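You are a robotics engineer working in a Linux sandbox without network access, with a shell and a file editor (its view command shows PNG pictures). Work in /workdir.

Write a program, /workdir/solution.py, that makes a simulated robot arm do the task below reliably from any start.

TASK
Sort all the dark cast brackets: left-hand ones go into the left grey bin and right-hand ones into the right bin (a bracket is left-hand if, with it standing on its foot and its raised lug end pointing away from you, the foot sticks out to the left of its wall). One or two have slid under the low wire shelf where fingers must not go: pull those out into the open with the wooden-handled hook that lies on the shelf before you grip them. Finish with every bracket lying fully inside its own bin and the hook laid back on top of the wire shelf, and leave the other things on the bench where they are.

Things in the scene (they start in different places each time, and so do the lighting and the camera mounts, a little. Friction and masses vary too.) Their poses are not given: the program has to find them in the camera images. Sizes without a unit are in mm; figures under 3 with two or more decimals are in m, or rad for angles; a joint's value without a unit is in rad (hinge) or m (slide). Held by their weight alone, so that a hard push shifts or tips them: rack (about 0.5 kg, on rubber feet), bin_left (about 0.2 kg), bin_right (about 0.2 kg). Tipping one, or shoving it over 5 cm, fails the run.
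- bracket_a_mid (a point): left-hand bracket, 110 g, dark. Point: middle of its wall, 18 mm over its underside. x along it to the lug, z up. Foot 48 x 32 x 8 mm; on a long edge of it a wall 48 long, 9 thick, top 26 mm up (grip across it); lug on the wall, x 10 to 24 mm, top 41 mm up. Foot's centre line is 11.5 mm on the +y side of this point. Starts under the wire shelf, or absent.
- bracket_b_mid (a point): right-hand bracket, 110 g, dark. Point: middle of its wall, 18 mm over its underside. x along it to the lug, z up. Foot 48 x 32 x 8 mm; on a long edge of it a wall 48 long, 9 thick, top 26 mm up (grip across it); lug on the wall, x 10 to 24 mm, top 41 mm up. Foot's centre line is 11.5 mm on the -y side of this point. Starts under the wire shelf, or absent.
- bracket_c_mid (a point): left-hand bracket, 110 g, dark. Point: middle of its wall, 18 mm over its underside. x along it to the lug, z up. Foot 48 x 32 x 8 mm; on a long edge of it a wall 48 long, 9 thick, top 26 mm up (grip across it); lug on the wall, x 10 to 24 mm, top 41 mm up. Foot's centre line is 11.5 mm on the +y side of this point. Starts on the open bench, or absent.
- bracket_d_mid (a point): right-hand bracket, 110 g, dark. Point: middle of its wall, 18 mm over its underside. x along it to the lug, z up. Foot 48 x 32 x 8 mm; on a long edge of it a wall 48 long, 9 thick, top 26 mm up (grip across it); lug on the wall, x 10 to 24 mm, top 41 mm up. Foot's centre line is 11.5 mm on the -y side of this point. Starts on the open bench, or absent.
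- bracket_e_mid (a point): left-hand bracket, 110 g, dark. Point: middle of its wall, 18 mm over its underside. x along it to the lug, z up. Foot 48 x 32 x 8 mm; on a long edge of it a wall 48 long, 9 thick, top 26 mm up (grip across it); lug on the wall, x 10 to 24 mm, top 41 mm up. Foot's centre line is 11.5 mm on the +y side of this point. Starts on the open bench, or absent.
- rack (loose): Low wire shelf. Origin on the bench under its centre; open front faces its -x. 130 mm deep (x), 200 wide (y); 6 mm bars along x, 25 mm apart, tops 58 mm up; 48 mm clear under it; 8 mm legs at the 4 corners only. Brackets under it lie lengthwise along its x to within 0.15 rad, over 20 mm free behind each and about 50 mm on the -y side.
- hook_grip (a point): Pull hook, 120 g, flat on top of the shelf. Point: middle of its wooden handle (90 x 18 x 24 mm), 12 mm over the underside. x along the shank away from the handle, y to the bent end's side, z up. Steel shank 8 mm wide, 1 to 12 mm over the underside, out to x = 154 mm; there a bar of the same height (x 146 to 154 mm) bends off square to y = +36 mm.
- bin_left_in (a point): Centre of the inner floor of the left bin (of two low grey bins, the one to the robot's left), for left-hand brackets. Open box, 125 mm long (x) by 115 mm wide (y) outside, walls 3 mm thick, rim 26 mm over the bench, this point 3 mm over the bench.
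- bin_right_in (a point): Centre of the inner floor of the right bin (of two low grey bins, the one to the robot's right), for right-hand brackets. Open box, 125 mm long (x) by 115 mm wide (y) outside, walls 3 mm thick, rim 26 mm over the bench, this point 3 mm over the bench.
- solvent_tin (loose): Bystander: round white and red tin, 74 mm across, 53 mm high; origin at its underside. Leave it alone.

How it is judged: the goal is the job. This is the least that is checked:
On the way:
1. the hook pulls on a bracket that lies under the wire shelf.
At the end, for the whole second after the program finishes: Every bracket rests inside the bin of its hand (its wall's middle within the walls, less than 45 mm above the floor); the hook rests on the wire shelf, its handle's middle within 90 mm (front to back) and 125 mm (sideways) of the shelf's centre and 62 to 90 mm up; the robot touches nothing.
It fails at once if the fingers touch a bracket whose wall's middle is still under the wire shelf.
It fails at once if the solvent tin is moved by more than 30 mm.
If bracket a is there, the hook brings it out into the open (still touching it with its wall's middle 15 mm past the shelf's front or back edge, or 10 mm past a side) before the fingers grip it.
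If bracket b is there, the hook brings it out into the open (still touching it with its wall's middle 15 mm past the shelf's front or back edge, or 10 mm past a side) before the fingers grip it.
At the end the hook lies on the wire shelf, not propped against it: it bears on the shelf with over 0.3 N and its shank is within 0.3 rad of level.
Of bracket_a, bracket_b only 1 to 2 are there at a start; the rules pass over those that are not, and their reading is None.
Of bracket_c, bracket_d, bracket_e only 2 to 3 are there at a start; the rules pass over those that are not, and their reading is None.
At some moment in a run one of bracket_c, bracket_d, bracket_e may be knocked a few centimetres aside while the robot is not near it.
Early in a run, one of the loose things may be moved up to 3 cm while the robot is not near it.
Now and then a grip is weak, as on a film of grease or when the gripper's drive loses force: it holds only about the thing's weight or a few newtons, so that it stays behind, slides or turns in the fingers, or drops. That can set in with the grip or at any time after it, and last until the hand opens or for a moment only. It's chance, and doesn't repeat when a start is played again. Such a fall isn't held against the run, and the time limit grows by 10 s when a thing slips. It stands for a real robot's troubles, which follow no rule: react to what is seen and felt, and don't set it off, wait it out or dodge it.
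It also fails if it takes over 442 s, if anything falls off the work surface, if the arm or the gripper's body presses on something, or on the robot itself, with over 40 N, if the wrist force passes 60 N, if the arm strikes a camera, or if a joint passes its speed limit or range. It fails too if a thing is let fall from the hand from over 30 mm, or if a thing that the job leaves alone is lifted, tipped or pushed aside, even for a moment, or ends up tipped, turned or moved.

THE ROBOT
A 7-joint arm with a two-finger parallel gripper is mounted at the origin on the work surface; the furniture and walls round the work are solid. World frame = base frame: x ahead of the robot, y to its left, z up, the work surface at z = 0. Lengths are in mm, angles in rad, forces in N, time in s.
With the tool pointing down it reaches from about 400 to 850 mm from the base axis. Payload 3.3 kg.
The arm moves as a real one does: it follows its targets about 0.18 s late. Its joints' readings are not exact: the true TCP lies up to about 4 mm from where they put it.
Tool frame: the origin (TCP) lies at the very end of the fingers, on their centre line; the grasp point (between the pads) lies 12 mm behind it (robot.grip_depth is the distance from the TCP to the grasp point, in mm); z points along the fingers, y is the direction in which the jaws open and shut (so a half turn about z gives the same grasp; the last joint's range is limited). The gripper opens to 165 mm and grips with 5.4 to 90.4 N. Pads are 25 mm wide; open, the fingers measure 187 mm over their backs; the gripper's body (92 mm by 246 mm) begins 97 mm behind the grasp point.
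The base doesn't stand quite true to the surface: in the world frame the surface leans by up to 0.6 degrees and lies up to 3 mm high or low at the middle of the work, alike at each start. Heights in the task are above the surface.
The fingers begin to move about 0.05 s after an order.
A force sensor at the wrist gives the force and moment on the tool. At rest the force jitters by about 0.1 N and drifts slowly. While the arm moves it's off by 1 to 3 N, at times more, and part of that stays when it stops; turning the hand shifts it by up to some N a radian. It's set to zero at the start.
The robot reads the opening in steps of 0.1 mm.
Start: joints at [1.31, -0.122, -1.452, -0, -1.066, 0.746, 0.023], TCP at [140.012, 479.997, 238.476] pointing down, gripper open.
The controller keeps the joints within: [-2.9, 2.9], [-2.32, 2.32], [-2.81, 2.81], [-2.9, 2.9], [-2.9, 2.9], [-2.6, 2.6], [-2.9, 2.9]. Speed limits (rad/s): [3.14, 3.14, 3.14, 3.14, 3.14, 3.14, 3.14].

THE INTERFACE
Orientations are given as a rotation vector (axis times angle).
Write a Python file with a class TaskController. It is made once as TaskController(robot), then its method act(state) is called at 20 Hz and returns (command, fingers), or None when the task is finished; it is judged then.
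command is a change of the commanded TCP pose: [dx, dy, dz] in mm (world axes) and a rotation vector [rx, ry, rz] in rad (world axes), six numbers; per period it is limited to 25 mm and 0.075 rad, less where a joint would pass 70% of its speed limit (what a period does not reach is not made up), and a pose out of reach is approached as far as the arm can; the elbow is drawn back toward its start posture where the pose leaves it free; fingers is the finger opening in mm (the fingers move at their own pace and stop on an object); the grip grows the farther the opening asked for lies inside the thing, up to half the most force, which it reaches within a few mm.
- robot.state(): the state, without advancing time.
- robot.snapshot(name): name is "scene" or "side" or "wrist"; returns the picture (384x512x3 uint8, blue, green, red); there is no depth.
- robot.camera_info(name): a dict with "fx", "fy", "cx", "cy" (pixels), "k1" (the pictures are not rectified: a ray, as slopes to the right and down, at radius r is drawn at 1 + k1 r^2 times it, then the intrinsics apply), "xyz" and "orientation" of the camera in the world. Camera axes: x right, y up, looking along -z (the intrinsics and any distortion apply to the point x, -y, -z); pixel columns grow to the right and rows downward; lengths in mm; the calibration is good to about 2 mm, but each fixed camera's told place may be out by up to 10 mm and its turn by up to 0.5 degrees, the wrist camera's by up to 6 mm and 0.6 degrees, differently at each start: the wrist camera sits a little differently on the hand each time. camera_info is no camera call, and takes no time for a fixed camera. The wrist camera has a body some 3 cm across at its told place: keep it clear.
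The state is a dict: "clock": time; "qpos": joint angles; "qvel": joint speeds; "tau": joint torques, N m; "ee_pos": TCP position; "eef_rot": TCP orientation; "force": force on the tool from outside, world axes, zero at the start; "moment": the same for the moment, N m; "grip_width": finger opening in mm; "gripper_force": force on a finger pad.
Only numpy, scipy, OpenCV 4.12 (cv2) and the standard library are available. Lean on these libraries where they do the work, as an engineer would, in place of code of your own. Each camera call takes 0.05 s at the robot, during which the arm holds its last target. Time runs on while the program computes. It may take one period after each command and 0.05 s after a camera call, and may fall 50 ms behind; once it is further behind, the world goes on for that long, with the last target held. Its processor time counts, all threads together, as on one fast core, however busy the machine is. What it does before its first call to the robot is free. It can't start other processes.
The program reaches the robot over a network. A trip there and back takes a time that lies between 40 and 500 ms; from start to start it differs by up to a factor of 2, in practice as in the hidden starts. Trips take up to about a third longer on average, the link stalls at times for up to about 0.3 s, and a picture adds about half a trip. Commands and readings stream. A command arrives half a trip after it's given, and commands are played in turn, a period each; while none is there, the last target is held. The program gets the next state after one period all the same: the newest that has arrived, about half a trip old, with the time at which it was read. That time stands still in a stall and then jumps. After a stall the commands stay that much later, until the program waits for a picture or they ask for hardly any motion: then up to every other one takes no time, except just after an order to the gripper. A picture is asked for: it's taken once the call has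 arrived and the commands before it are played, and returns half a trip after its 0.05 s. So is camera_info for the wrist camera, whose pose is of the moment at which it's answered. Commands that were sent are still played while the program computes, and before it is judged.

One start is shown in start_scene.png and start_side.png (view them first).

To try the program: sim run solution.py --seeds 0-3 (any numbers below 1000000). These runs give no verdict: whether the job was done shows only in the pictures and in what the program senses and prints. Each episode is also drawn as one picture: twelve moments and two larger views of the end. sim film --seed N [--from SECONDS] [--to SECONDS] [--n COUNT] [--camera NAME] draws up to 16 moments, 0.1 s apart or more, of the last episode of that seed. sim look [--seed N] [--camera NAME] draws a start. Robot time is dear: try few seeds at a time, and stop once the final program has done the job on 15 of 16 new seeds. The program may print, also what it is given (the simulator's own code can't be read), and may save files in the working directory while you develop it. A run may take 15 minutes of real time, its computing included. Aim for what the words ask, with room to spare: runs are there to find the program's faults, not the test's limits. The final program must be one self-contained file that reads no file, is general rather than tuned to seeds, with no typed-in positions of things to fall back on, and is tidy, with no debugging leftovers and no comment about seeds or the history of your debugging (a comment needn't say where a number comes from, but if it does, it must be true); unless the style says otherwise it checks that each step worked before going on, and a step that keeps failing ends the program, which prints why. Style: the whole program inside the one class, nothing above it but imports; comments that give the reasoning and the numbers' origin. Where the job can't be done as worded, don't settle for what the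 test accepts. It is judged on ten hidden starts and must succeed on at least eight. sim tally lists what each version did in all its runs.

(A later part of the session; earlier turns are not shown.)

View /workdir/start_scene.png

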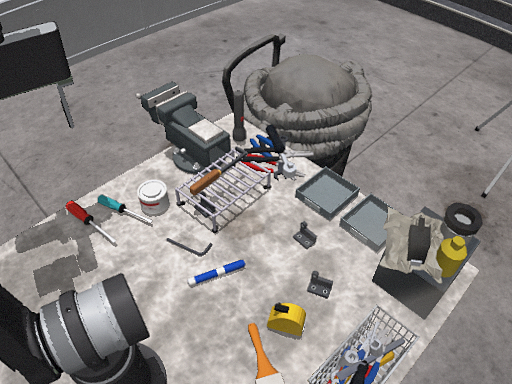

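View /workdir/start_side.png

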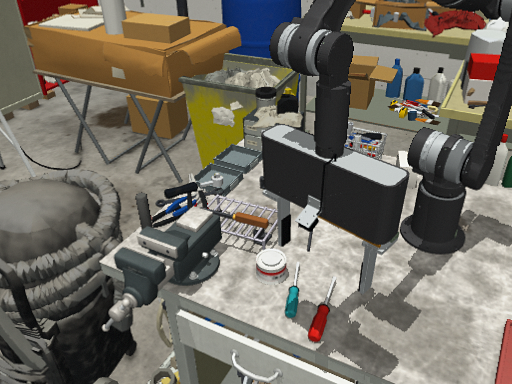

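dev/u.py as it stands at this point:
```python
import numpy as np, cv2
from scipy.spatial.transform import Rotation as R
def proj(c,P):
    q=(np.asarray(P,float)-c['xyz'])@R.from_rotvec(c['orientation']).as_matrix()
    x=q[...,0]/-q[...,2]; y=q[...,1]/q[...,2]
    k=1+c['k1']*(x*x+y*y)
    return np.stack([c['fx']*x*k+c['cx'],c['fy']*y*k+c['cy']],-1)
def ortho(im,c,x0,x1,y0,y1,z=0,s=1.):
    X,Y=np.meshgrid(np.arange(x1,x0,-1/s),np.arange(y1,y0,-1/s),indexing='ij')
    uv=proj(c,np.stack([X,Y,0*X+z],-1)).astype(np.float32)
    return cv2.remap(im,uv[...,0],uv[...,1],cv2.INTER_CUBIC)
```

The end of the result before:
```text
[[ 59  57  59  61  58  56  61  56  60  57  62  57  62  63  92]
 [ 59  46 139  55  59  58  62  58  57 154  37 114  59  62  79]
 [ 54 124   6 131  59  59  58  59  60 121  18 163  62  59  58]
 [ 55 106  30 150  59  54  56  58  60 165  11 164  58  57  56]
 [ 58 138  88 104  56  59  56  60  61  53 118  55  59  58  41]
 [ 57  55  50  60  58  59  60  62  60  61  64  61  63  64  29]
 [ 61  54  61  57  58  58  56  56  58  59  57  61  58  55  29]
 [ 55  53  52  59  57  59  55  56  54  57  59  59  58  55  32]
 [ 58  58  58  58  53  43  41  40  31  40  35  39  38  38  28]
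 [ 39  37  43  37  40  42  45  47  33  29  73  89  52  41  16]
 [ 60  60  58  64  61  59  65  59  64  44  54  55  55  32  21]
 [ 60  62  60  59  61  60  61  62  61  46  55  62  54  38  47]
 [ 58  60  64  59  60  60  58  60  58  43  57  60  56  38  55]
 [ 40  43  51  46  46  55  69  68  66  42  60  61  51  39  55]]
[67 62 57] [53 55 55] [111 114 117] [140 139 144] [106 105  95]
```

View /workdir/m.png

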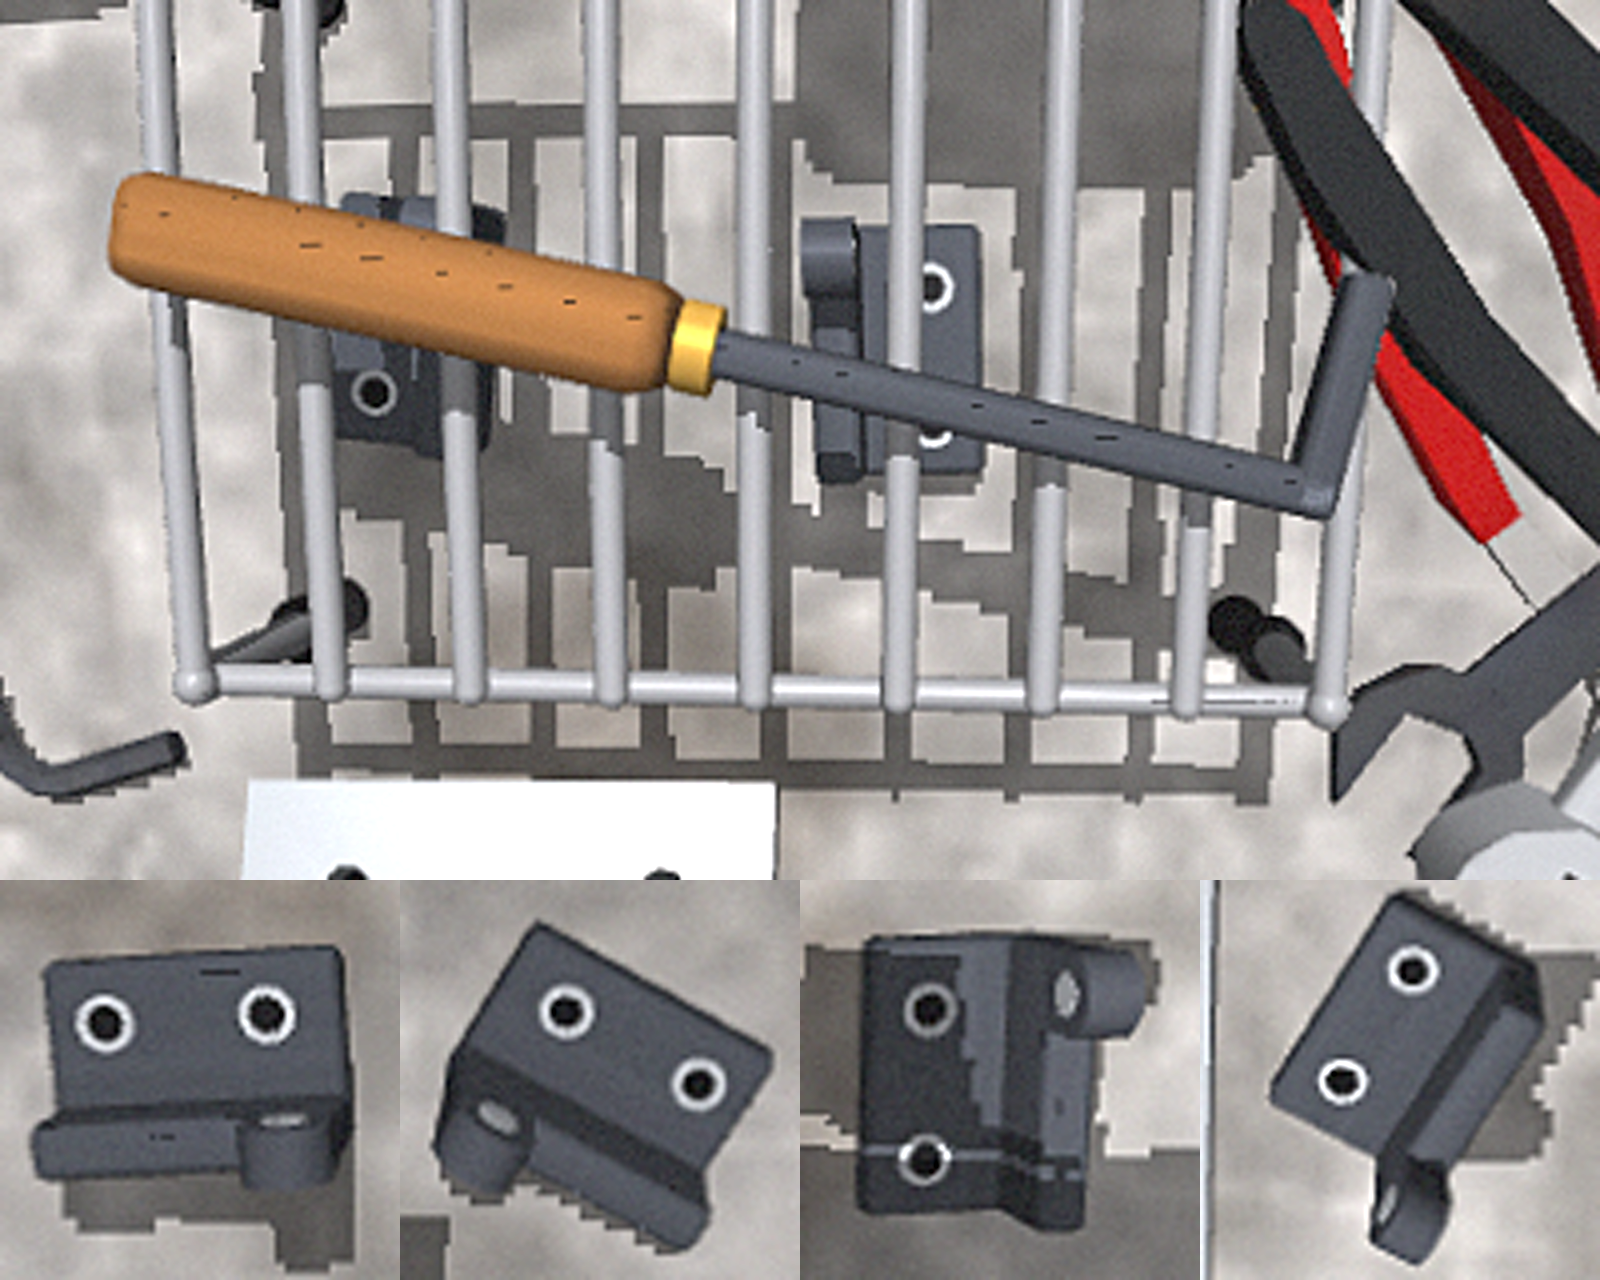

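```bash
cd /workdir; python3 - <<'E'
import sys,pickle; sys.path.insert(0,'dev')
from u import *
D,log=pickle.load(open('data/a2.pkl','rb'))
W=[d['im'] for d in D if d['name']=='wrist']
def ch(im):
    f=cv2.GaussianBlur(im.astype(np.float32),(0,0),0.8)+4
    L=np.log(f); a=L[...,0]-L[...,2]; g=L[...,1]-(L[...,0]+L[...,2])/2
    return np.clip(np.dstack([a*800+80,a*800+80+g*1500,a*800+80]),0,255).astype(np.uint8)
im=[ch(W[i]) for i in (2,3,4,5,7,10)]+[ch(D[0]['im']),ch(cv2.imread('pics/look_2.png')),ch(cv2.imread('pics/look_6.png'))]
cv2.imwrite('m.png',np.vstack([np.hstack(im[i:i+3]) for i in range(0,9,3)]))
E
```

View /workdir/m.png

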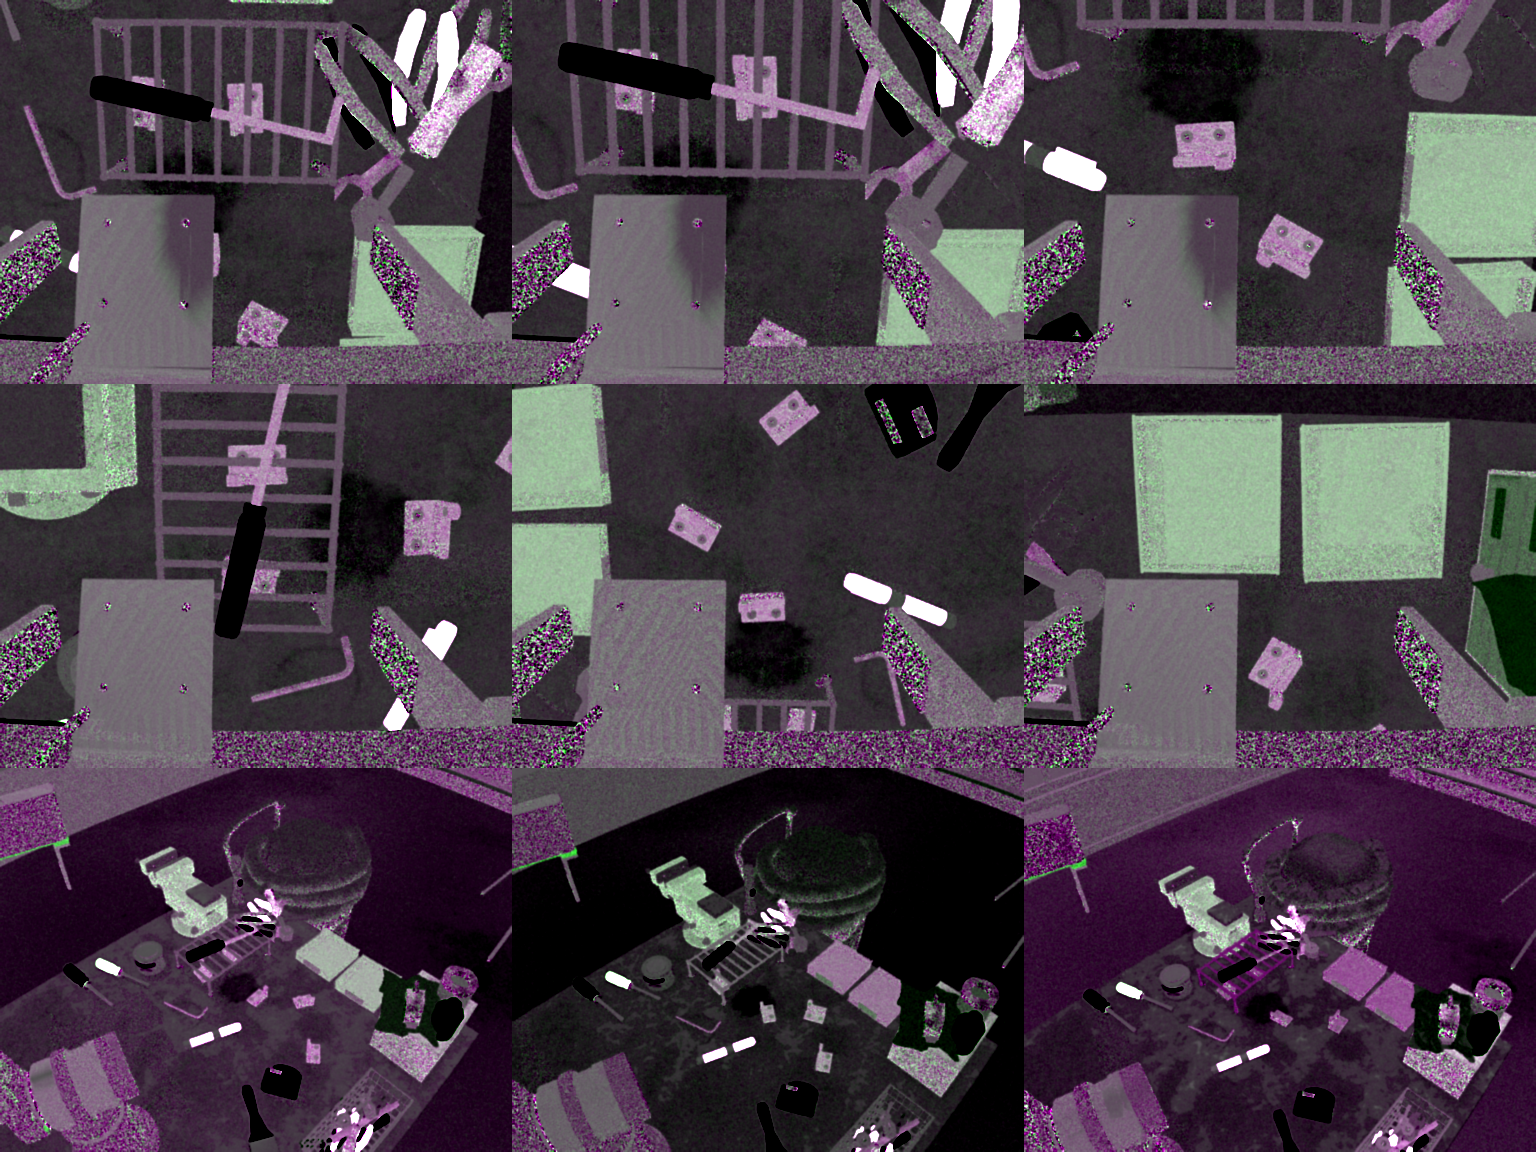

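```bash
cd /workdir; for s in $(seq 6 21); do sim look --seed $s >/dev/null; done; ls pics; python3 - <<'E'
import sys,pickle; sys.path.insert(0,'dev')
from u import *
def ch(im):
    f=cv2.GaussianBlur(im.astype(np.float32),(0,0),0.7)+2
    L=np.log(f); a=L[...,0]-L[...,2]; a-=np.median(a[200:330,150:330])
    return cv2.applyColorMap(np.clip(a*800+60,0,255).astype(np.uint8),cv2.COLORMAP_TURBO)
im=[cv2.imread(f'pics/look_{i}.png') for i in range(8,24)]
for n,fn in (('m.png',ch),('m2.png',lambda x:x)):
    o=[cv2.resize(fn(i)[120:330,140:410],None,fx=1.6,fy=1.6,interpolation=cv2.INTER_CUBIC) for i in im]
    cv2.imwrite(n,np.vstack([np.hstack(o[i:i+4]) for i in range(0,16,4)]))
E
```

View /workdir/m.png

View /workdir/m2.png

```text
film_1_0.png
film_2_2.png
look_1.png
look_10.png
look_11.png
look_12.png
look_13.png
look_14.png
look_15.png
look_16.png
look_17.png
look_18.png
look_19.png
look_2.png
look_20.png
look_21.png
look_22.png
look_23.png
look_3.png
look_4.png
look_5.png
look_6.png
look_7.png
look_8.png
look_9.png
```

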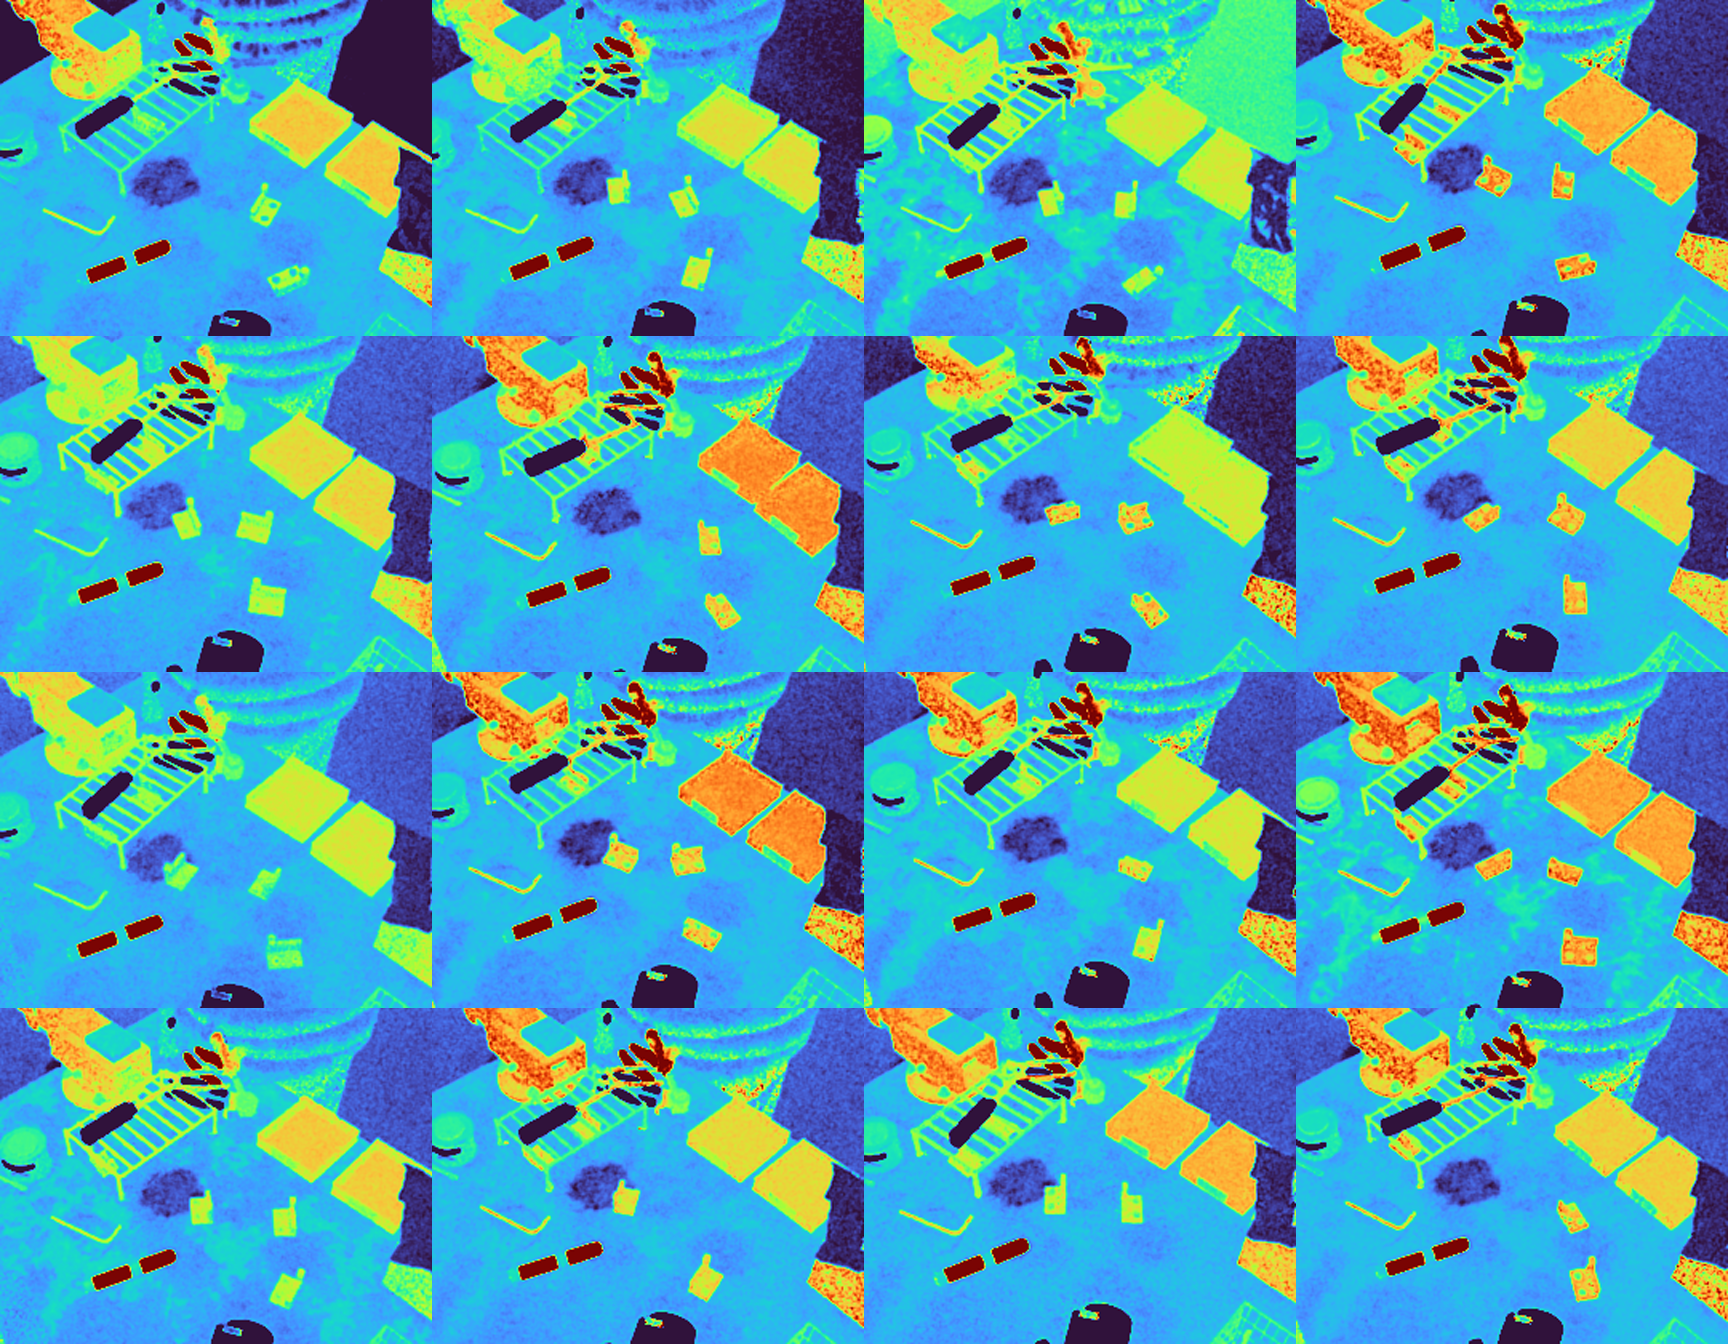

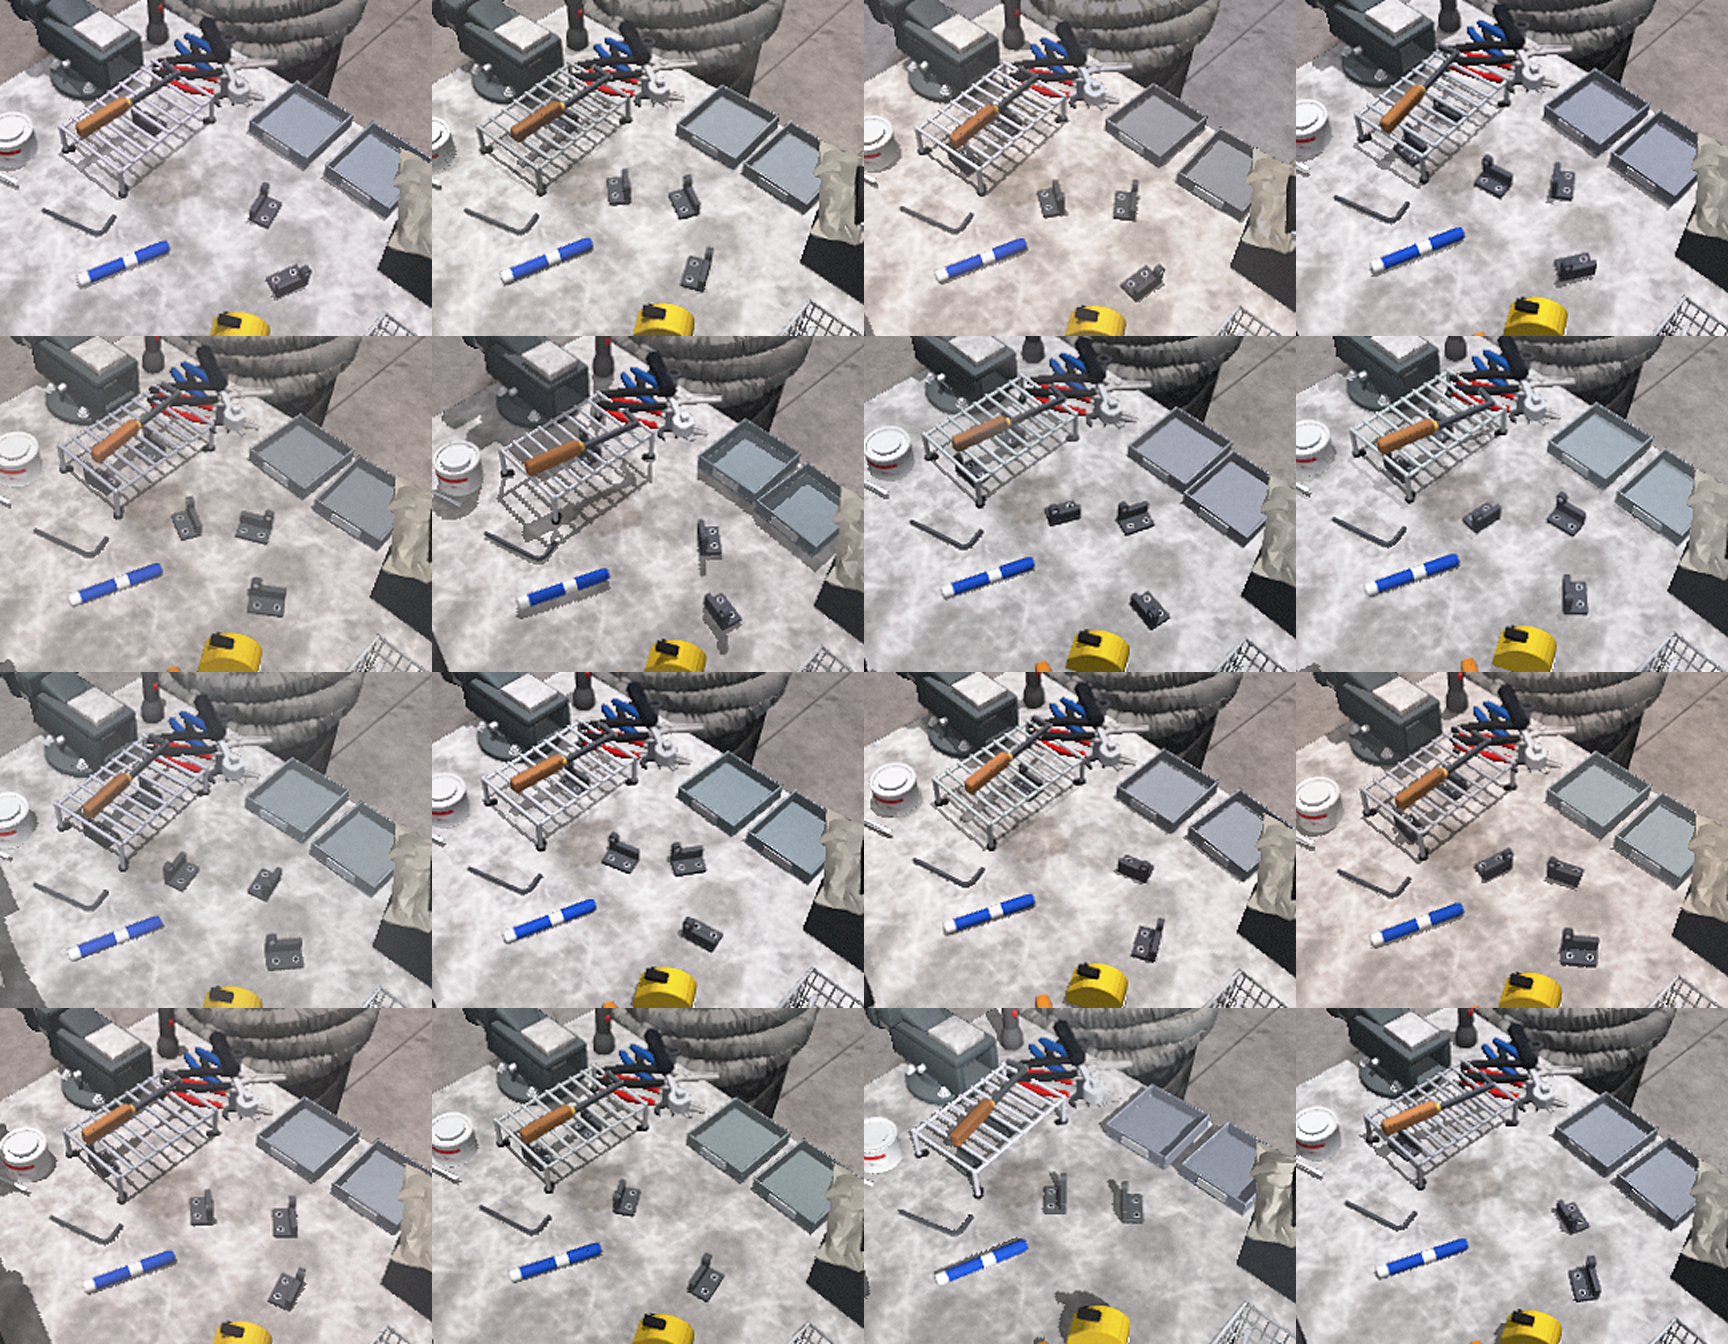

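```bash
cd /workdir; cat > dev/ba.py <<'E'
import sys,pickle,time; sys.path.insert(0,'dev')
from u import *
from scipy.optimize import least_squares
import itertools
np.set_printoptions(precision=2,suppress=True)
D,log=pickle.load(open(sys.argv[1],'rb'))
W=[d for d in D if d['name']=='wrist']
c=W[0]['c']; K=np.array([[c['fx'],0,c['cx']],[0,c['fy'],c['cy']],[0,0,1]]); dist=np.array([c['k1'],0,0,0])
Rt=R.from_rotvec(W[0]['st']['eef_rot']); mp=Rt.inv().apply(c['xyz']-W[0]['st']['ee_pos']); mR=Rt.inv()*R.from_rotvec(c['orientation'])
sift=cv2.SIFT_create(contrastThreshold=0.015)
F=[]
t=time.time()
for d in W:
    im=d['im']; L=np.log(cv2.GaussianBlur(im.astype(np.float32),(0,0),1.2)+2); a=L[...,0]-L[...,2]
    m=np.ones(a.shape,np.uint8); m[322:]=0; m[175:,:240]=0; m[200:,350:]=0
    a-=np.median(a[m>0]); m&=(a<.035)&(a>-.15); m=cv2.erode(m,np.ones((9,9)))
    kp,de=sift.detectAndCompute(cv2.cvtColor(im,cv2.COLOR_BGR2GRAY),m)
    n=cv2.undistortPoints(np.array([k.pt for k in kp])[:,None],K,dist)[:,0]
    F.append((np.c_[n[:,0],-n[:,1],-np.ones(len(n))],de,d['st']['ee_pos'],R.from_rotvec(d['st']['eef_rot'])))
print(time.time()-t,[len(f[0]) for f in F])
def ground(x,i,r):
    _,_,p,Rt=F[i]; o=p+Rt.apply(mp+np.r_[x[0],x[1],0]); d=(Rt*R.from_rotvec(x[2:5]/1000)*mR).apply(r*[1+x[8]/1000,1+x[8]/1000,1])
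    n=np.array([-x[6]/1000,-x[7]/1000,1]); s=(x[5]-(o-[480,50,0])@n)/(d@n)
    return (o+d*s[:,None])[:,:2]
def run(ids,ff=1e-3):
    M=[]
    for i,j in itertools.combinations(ids,2):
        gi,gj=ground(np.zeros(9),i,F[i][0]),ground(np.zeros(9),j,F[j][0])
        ms=cv2.BFMatcher().knnMatch(F[i][1],F[j][1],k=2)
        ms=np.array([(a.queryIdx,a.trainIdx) for a,b in ms if a.distance<.8*b.distance and np.linalg.norm(gi[a.queryIdx]-gj[a.trainIdx])<30])
        if len(ms)>3: M.append((i,j,F[i][0][ms[:,0]],F[j][0][ms[:,1]]))
    res=lambda x: np.concatenate([(ground(x,i,a)-ground(x,j,b)).ravel() for i,j,a,b in M]+[x*[.05,.05,.05,.05,.05,.02,.05,.05,ff]])
    s=least_squares(res,np.zeros(9),loss='soft_l1',f_scale=.5); s=least_squares(res,s.x,loss='cauchy',f_scale=.7)
    print(ids,s.x,'med',np.median(abs(s.fun)),len(s.fun)//2)
    return M,s.x
M,x=run(range(1,len(W)))
for i,j,a,b in M: print(i,j,len(a),np.median(ground(x,i,a)-ground(x,j,b),0))
run(range(1,len(W)),10)
for ids in eval(sys.argv[2]): run(ids,10)
E
python3 dev/ba.py data/a2.pkl "[(7,8,11),(4,7,8,11),(1,2,7,8,11),(1,4,7,8,9,11)]"
```

```text
3.4770920276641846 [167, 347, 244, 180, 179, 246, 223, 299, 278, 238, 202, 235]
range(1, 12) [-2.82  2.47 -4.73 -3.22 -7.02 -1.08  5.06 11.1  -0.12] med 0.45383760368849835 1089
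1 2 41 [ 0.11 -0.47]
1 3 40 [-0.2  -0.96]
1 4 24 [ 0.06 -0.4 ]
1 5 103 [-0.48 -0.64]
1 6 38 [ 0.16 -1.04]
1 7 8 [ 0.04 -1.65]
1 8 33 [ 0.08 -0.53]
1 11 27 [ 0.59 -0.64]
2 3 67 [-0.29 -0.59]
2 4 19 [-0.05  0.14]
2 5 40 [-0.29  0.1 ]
2 6 24 [-0.19 -0.94]
2 8 22 [-0.02  0.18]
2 9 4 [-1.05 -0.44]
2 11 15 [ 0.45 -0.09]
3 4 18 [0.12 0.87]
3 5 42 [-0.11  0.3 ]
3 6 16 [ 0.18 -0.53]
3 8 19 [0.01 0.91]
3 11 14 [0.56 0.71]
4 5 17 [ 0.01 -0.15]
4 6 19 [ 0.45 -0.93]
4 7 16 [ 0.58 -0.23]
4 8 31 [-0.02 -0.17]
4 11 47 [ 0.62 -0.24]
5 6 33 [ 0.14 -0.75]
5 8 13 [ 0.03 -0.16]
5 11 10 [ 0.43 -0.29]
6 11 16 [0.28 0.72]
7 8 32 [-0.09  0.02]
7 9 20 [-0.04 -0.49]
7 10 9 [-1.08 -0.97]
7 11 68 [0.22 0.33]
8 9 10 [ 0.13 -0.34]
8 10 9 [-1.17 -0.9 ]
8 11 45 [0.47 0.21]
9 10 62 [-0.95 -0.58]
9 11 9 [0.21 0.82]
10 11 5 [2.31 1.44]
range(1, 12) [-2.81  2.46 -4.73 -3.21 -7.03 -1.03  5.07 11.09 -0.  ] med 0.4543687292620291 1089
(7, 8, 11) [ -5.21   2.26  -5.98   1.16 -14.22  -2.82   2.6   -0.23  -0.  ] med 0.1379062342982138 149
(4, 7, 8, 11) [-5.82  3.   -3.41  2.88 -8.08 -2.63  2.81  0.   -0.  ] med 0.24641709141542378 243
(1, 2, 7, 8, 11) [-4.69  1.62 -6.63  1.68 -6.61  0.35  0.27 -1.32  0.  ] med 0.25844246558585837 295
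(1, 4, 7, 8, 9, 11) [-3.59  2.8  -4.01 -0.96 -7.11 -0.17  3.75  4.96  0.  ] med 0.306108154250623 374
```

```bash
cd /workdir; cat >> dev/ba.py <<'E'
M,_=run(range(1,len(W)))
def g2(x,i,r):
    _,_,p,Rt=F[i]; Rt=R.from_rotvec([x[9]/1000,x[10]/1000,0])*Rt
    r=r.copy(); r[:,:2]+=x[11:13]/1000; r[:,:2]*=1+x[8]/1000+x[13]/100*(r[:,:2]**2).sum(1,keepdims=True)
    o=p+Rt.apply(mp+np.r_[x[0],x[1],0])+x[14+3*i:17+3*i]; d=(Rt*R.from_rotvec(x[2:5]/1000)*mR).apply(r)
    n=np.array([-x[6]/1000,-x[7]/1000,1]); s=(x[5]-(o-[480,50,0])@n)/(d@n)
    return (o+d*s[:,None])[:,:2]
for name,w in (('tilt',[10,.05,.05,10,10,10,100]),('intr',[.05,10,10,.05,.05,.05,100]),('both',[.05]*6+[100]),('view',[10,.05,.05,10,10,10,1])):
    pw=np.r_[[.05,.05,.05,.05,.05,.02,.05,.05],w[:6],[w[6]]*3*len(W)]
    res=lambda x: np.concatenate([(g2(x,i,a)-g2(x,j,b)).ravel() for i,j,a,b in M]+[x*pw])
    s=least_squares(res,np.zeros(len(pw)),loss='soft_l1',f_scale=.3)
    print(name,s.x[:14],np.median(abs(s.fun)))
print(s.x[14:].reshape(-1,3))
E
python3 dev/ba.py data/a2.pkl "[]" | tail -16
```

```text
both [-3.49  1.96 -4.3   4.6  -7.42 -1.6   8.1  19.28  0.1   7.59 -4.64 -1.47
  7.03 -0.57] 0.36143682894461904
view [ 90.37  31.67   0.25  -0.18   1.34 392.82   3.3    1.75  -0.   -25.09
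   2.98  -0.     0.    -0.  ] 0.032471416599719305
[[  -0.     -0.      0.  ]
 [  52.23 -213.9   -18.45]
 [  -0.1  -114.26   -0.01]
 [  -0.14  -95.39   66.73]
 [  -0.14    0.06   67.06]
 [  71.17 -214.19   47.87]
 [ -13.74 -240.21   19.56]
 [   0.05    0.42  -17.9 ]
 [  23.48   62.57  -17.88]
 [-109.92    5.12  -18.19]
 [-119.65    5.22   48.52]
 [  28.48   57.48  -18.68]]
```

```bash
cd /workdir; cat > dev/p2.py <<'E'
import numpy as np, cv2, pickle, time, os
from scipy.spatial.transform import Rotation as R
class TaskController:
    def __init__(s, robot):
        s.r=robot; s.st=robot.state(); s.p=s.st['ee_pos'].copy(); s.R=R.from_rotvec(s.st['eef_rot']); s.w=165
        s.g=s.main(); s.D=[]; s.log=[]
    def act(s,st):
        s.st=st; s.log.append((st,s.p.copy(),s.R.as_rotvec(),s.w))
        return next(s.g,None)
    def wait(s,n):
        for i in range(n): yield np.zeros(6),s.w
    def move(s,p,phi,tilt=0):
        Rt=R.from_euler('z',np.radians(phi))*R.from_euler('y',np.pi+np.radians(tilt))
        p0=s.p.copy(); R0=s.R; d=np.array(p)-p0; rv=(Rt*R0.inv()).as_rotvec()
        n=int(max(np.linalg.norm(d)/250,np.linalg.norm(rv)/1.2,.4)*20*1.5)
        u=np.linspace(0,1,n+1); u=u*u*(3-2*u)
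        for du in np.diff(u):
            s.p=s.p+d*du; s.R=R.from_rotvec(rv*du)*s.R
            yield np.r_[d*du,rv*du],s.w
        yield from s.wait(16)
    def snap(s,n='wrist'):
        im=s.r.snapshot(n); c=s.r.camera_info(n); st=s.r.state()
        s.D.append(dict(name=n,im=im,c=c,st=st,p=s.p.copy(),R=s.R.as_rotvec()))
        print(n,round(st['clock'],2),s.p.round(1),(st['ee_pos']-s.p).round(2),st['qpos'].round(2),st['force'].round(1))
    def touch(s):
        f0=s.st['force'].copy()
        while s.st['force'][2]-f0[2]<3 and s.p[2]>-10:
            d=-.25 if s.st['ee_pos'][2]-s.p[2]<1.2 else 0
            s.p[2]+=d; yield np.r_[0,0,d,0,0,0],s.w
            s.n=getattr(s,'n',0)+(d==0)*1; s.n*=(d==0)
            if s.n>30: s.p[2]-=.5; s.n=0; yield np.r_[0,0,-.5,0,0,0],s.w
        yield from s.wait(20)
        print('touch',s.st['clock'],s.p.round(2),s.st['ee_pos'].round(2),(s.st['force']-f0).round(1))
    def main(s):
        s.snap('scene')
        yield from s.move((430,200,200),60); yield from s.wait(15)
        s.p=s.st['ee_pos'].copy(); s.R=R.from_rotvec(s.st['eef_rot'])
        for p,phi in [((470,130,180),90),((400,220,170),0),((400,20,200),0),((470,-50,200),90),((450,50,200),-90),((590,0,200),0)]:
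            yield from s.move(p,phi); s.snap()
        s.w=0
        for p in [(420,100),(560,100),(400,-20)]:
            yield from s.move((*p,120),90); s.snap()
            yield from s.move((*p,10),90)
            yield from s.touch(); s.snap(); s.snap('scene'); s.snap('side')
            yield from s.move((*p,120),90)
        pickle.dump((s.D,s.log),open('data/b.pkl','wb'))
E
sim run dev/p2.py --seeds 0;  python3 dev/ba.py data/b.pkl "[(2,3,4),(0,1,2,3,4),(0,1,2,3,4,5)]" | grep med; python3 - <<'E'
import pickle,numpy as np,cv2
D,log=pickle.load(open('data/b.pkl','rb'))
n=0
for st,p,r,w in log:
    if w==0 and 0.5<st['grip_width']<164 and n%4==0: print('w',st['clock'],st['grip_width'])
    n+=1
n=0
for st,p,r,w in log:
    if p[2]<10 and st['force'][2]>.5 and n<30: n+=1; print(st['clock'],p[2].round(2),st['ee_pos'][2].round(2),st['force'].round(1),st['gripper_force'])
im=[d['im'] for d in D][1:13]
cv2.imwrite('m.png',np.vstack([np.hstack(im[i:i+3]) for i in range(0,12,3)]))
E
```

View /workdir/m.png

```text
seed 0: ran (64.83 s)
  peaks (forces smoothed over 0.04 s; joint_speed as a share of its limit): {'wrist_N': 8.72, 'joint_speed': 0.46}
  printed:
    scene 0.27 [139.  479.6 235.9] [-0.01 -0.   -0.01] [ 1.31 -0.12 -1.45  0.   -1.07  0.74  0.02] [-0.  -0.1 -0.2]
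    wrist 6.33 [470. 130. 180.] [-0.02  0.05  0.  ] [ 0.29 -0.16 -1.59  0.   -1.05  0.65 -1.28] [-0.3 -0.   0. ]
    wrist 9.72 [400. 220. 170.] [0.06 0.03 0.03] [ 0.53 -0.23 -1.67 -0.   -1.08  0.62  0.53] [ 0.7 -1.  -0.2]
    wrist 12.38 [400.  20. 200.] [ 0.01 -0.03  0.03] [ 0.08 -0.38 -1.72 -0.   -1.16  0.64  0.08] [ 0.9 -0.7 -0.1]
    wrist 15.78 [470. -50. 200.] [ 0.01  0.07 -0.02] [-0.08 -0.19 -1.58  0.   -1.08  0.67 -1.65] [-0.1  0.1 -0.1]
    wrist 21.12 [450.  50. 200.] [ 0.01 -0.06  0.03] [ 0.14 -0.24 -1.62 -0.   -1.1   0.66  1.71] [-0.  -2.1 -0.1]
    wrist 24.63 [590.  -0. 200.] [ 0.   -0.02 -0.02] [ 0.02  0.1  -1.32  0.   -0.96  0.76  0.02] [ 0.8 -0.8 -0.2]
    wrist 28.07 [420. 100. 120.] [ 0.08 -0.1  -0.05] [ 0.26 -0.29 -1.81 -0.   -1.07  0.54 -1.31] [-0.2  0.1 -0. ]
    touch 35.375 [420. 100.  -3.] [419.98  99.97  -1.65] [-0.9 -0.4  9. ]
    wrist 36.02 [420. 100.  -3.] [-0.02 -0.02  1.35] [ 0.26 -0.21 -1.99 -0.   -0.96  0.4  -1.31] [-1.5 -0.1  8.9]
    scene 36.42 [420. 100.  -3.] [-0.01 -0.02  1.35] [ 0.26 -0.21 -1.99 -0.   -0.96  0.4  -1.31] [-1.5 -0.   8.8]
    side 36.85 [420. 100.  -3.] [-0.02 -0.02  1.35] [ 0.26 -0.21 -1.99 -0.   -0.96  0.4  -1.31] [-1.5  0.   8.9]
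    wrist 40.59 [560. 100. 120.] [0.25 0.37 0.08] [ 0.2   0.06 -1.51 -0.   -0.93  0.64 -1.37] [-0.2  0.2 -0. ]
    touch 47.2833 [560.  100.   -1.5] [ 5.5997e+02  9.9950e+01 -1.9000e-01] [-0.9  0.2  6.8]
    wrist 47.94 [560.  100.   -1.5] [-0.03 -0.05  1.31] [ 0.2   0.14 -1.66  0.   -0.86  0.49 -1.37] [-1.3  0.2  6.8]
    scene 48.34 [560.  100.   -1.5] [-0.03 -0.05  1.31] [ 0.2   0.14 -1.66  0.   -0.86  0.49 -1.37] [-1.2  0.3  6.7]
    side 48.76 [560.  100.   -1.5] [-0.03 -0.05  1.31] [ 0.2   0.14 -1.66  0.   -0.86  0.49 -1.37] [-1.2  0.2  6.8]
    wrist 52.91 [400. -20. 120.] [ 0.08  0.05 -0.05] [-0.02 -0.37 -1.87 -0.   -1.11  0.53 -1.59] [-0.2 -0.1 -0.2]
    touch 60.325 [400.   -20.    -3.75] [399.97 -20.07  -2.43] [-1.1  0.3  8.8]
    wrist 60.99 [400.  -20.   -3.8] [-0.02 -0.07  1.32] [-0.02 -0.3  -2.06 -0.   -0.99  0.38 -1.59] [-1.2  0.5  8.7]
    scene 61.39 [400.  -20.   -3.8] [-0.02 -0.07  1.32] [-0.02 -0.3  -2.06 -0.   -0.99  0.38 -1.59] [-1.3  0.4  8.7]
    side 61.78 [400.  -20.   -3.8] [-0.03 -0.07  1.32] [-0.02 -0.3  -2.06 -0.   -0.99  0.38 -1.59] [-1.2  0.7  8.8]
seed 0 drawn, picture: /workdir/pics/film_3_0.png
1 run
range(1, 12) [-1.09  4.55  7.66 -7.48  2.34  0.03  5.29 -8.73 -5.91] med 0.3218030944977954 414
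range(1, 12) [-1.03  4.43  7.41 -6.34  2.3   2.02  3.18 -7.68 -0.01] med 0.32998344344002817 414
(2, 3, 4) [ -3.61   5.94   9.15  -1.94 -21.48   1.54   3.95   7.25  -0.  ] med 0.16226947887668075 79
(0, 1, 2, 3, 4) [-0.84  4.6   7.83 -6.76  3.79  2.44  4.02 -7.2   0.  ] med 0.2514833951702542 152
(0, 1, 2, 3, 4, 5) [-1.02  4.45  7.5  -6.31  3.5   2.4   3.34 -5.97  0.  ] med 0.27227275028173636 156
range(1, 12) [-1.09  4.55  7.66 -7.48  2.34  0.03  5.29 -8.73 -5.91] med 0.3218030944977954 414
w 25.075 129.826
w 25.2667 79.369
w 25.4833 21.962
w 25.6667 0.5559999999999999
28.8667 10.0 84.92 [-1.7 -0.1  1.3] 0.0
28.925 10.0 80.73 [0.2 0.3 2.5] 0.0
28.9583 10.0 76.3 [-0.1  1.3  3.1] 0.0
29.0167 10.0 65.84 [1.4 0.8 2.3] 0.0
29.05 10.0 58.88 [0.4 0.6 1.5] 0.0
34.2083 -2.75 -1.59 [-0.5  0.1  1.6] 0.9622563264565542
34.275 -3.0 -1.59 [-0.4  0.   1.7] 0.9086864272831008
34.3167 -3.0 -1.59 [-0.4  0.1  1.8] 0.9159366739913821
34.375 -3.0 -1.61 [-0.4  0.2  3.1] 1.5250862607285853
34.4167 -3.0 -1.61 [-0.6  0.1  4. ] 1.958881667451351
34.4667 -3.0 -1.62 [-0.4  0.2  5.1] 2.5866157888958696
34.5167 -3.0 -1.63 [-0.5  0.2  6.3] 3.0853625519375782
34.575 -3.0 -1.64 [-0.8 -0.   7.2] 3.5707244837067265
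34.6167 -3.0 -1.64 [-0.9  0.2  7.7] 3.8270170789953437
34.6667 -3.0 -1.65 [-0.9  0.1  8.1] 3.9782746431648155
34.7083 -3.0 -1.65 [-1.1  0.   8.2] 4.049855296524618
34.775 -3.0 -1.65 [-1.   0.1  8.5] 4.129403256719555
34.825 -3.0 -1.65 [-1.2  0.1  8.4] 4.16536152923062
34.875 -3.0 -1.65 [-1.2  0.2  8.7] 4.195967506209732
34.925 -3.0 -1.65 [-1.1  0.   8.6] 4.21376186561186
34.9583 -3.0 -1.65 [-1.2 -0.1  8.6] 4.232776586110312
35.0167 -3.0 -1.65 [-1.3 -0.   8.5] 4.253130109563368
35.0667 -3.0 -1.65 [-1.3  0.   8.7] 4.269103318137035
35.1083 -3.0 -1.65 [-1.2  0.1  8.6] 4.280511202875559
35.1583 -3.0 -1.65 [-1.2 -0.1  8.7] 4.302965215932266
35.2167 -3.0 -1.65 [-1.4  0.   8.6] 4.306484673181288
35.2583 -3.0 -1.65 [-1.3 -0.   8.7] 4.310526527968337
35.3167 -3.0 -1.65 [-1.3  0.   8.6] 4.306702585179654
35.375 -3.0 -1.65 [-1.3  0.1  8.7] 4.308919265352298
36.8833 -1.21 -1.65 [-1.5  0.1  8.8] 4.3410036423037734
```

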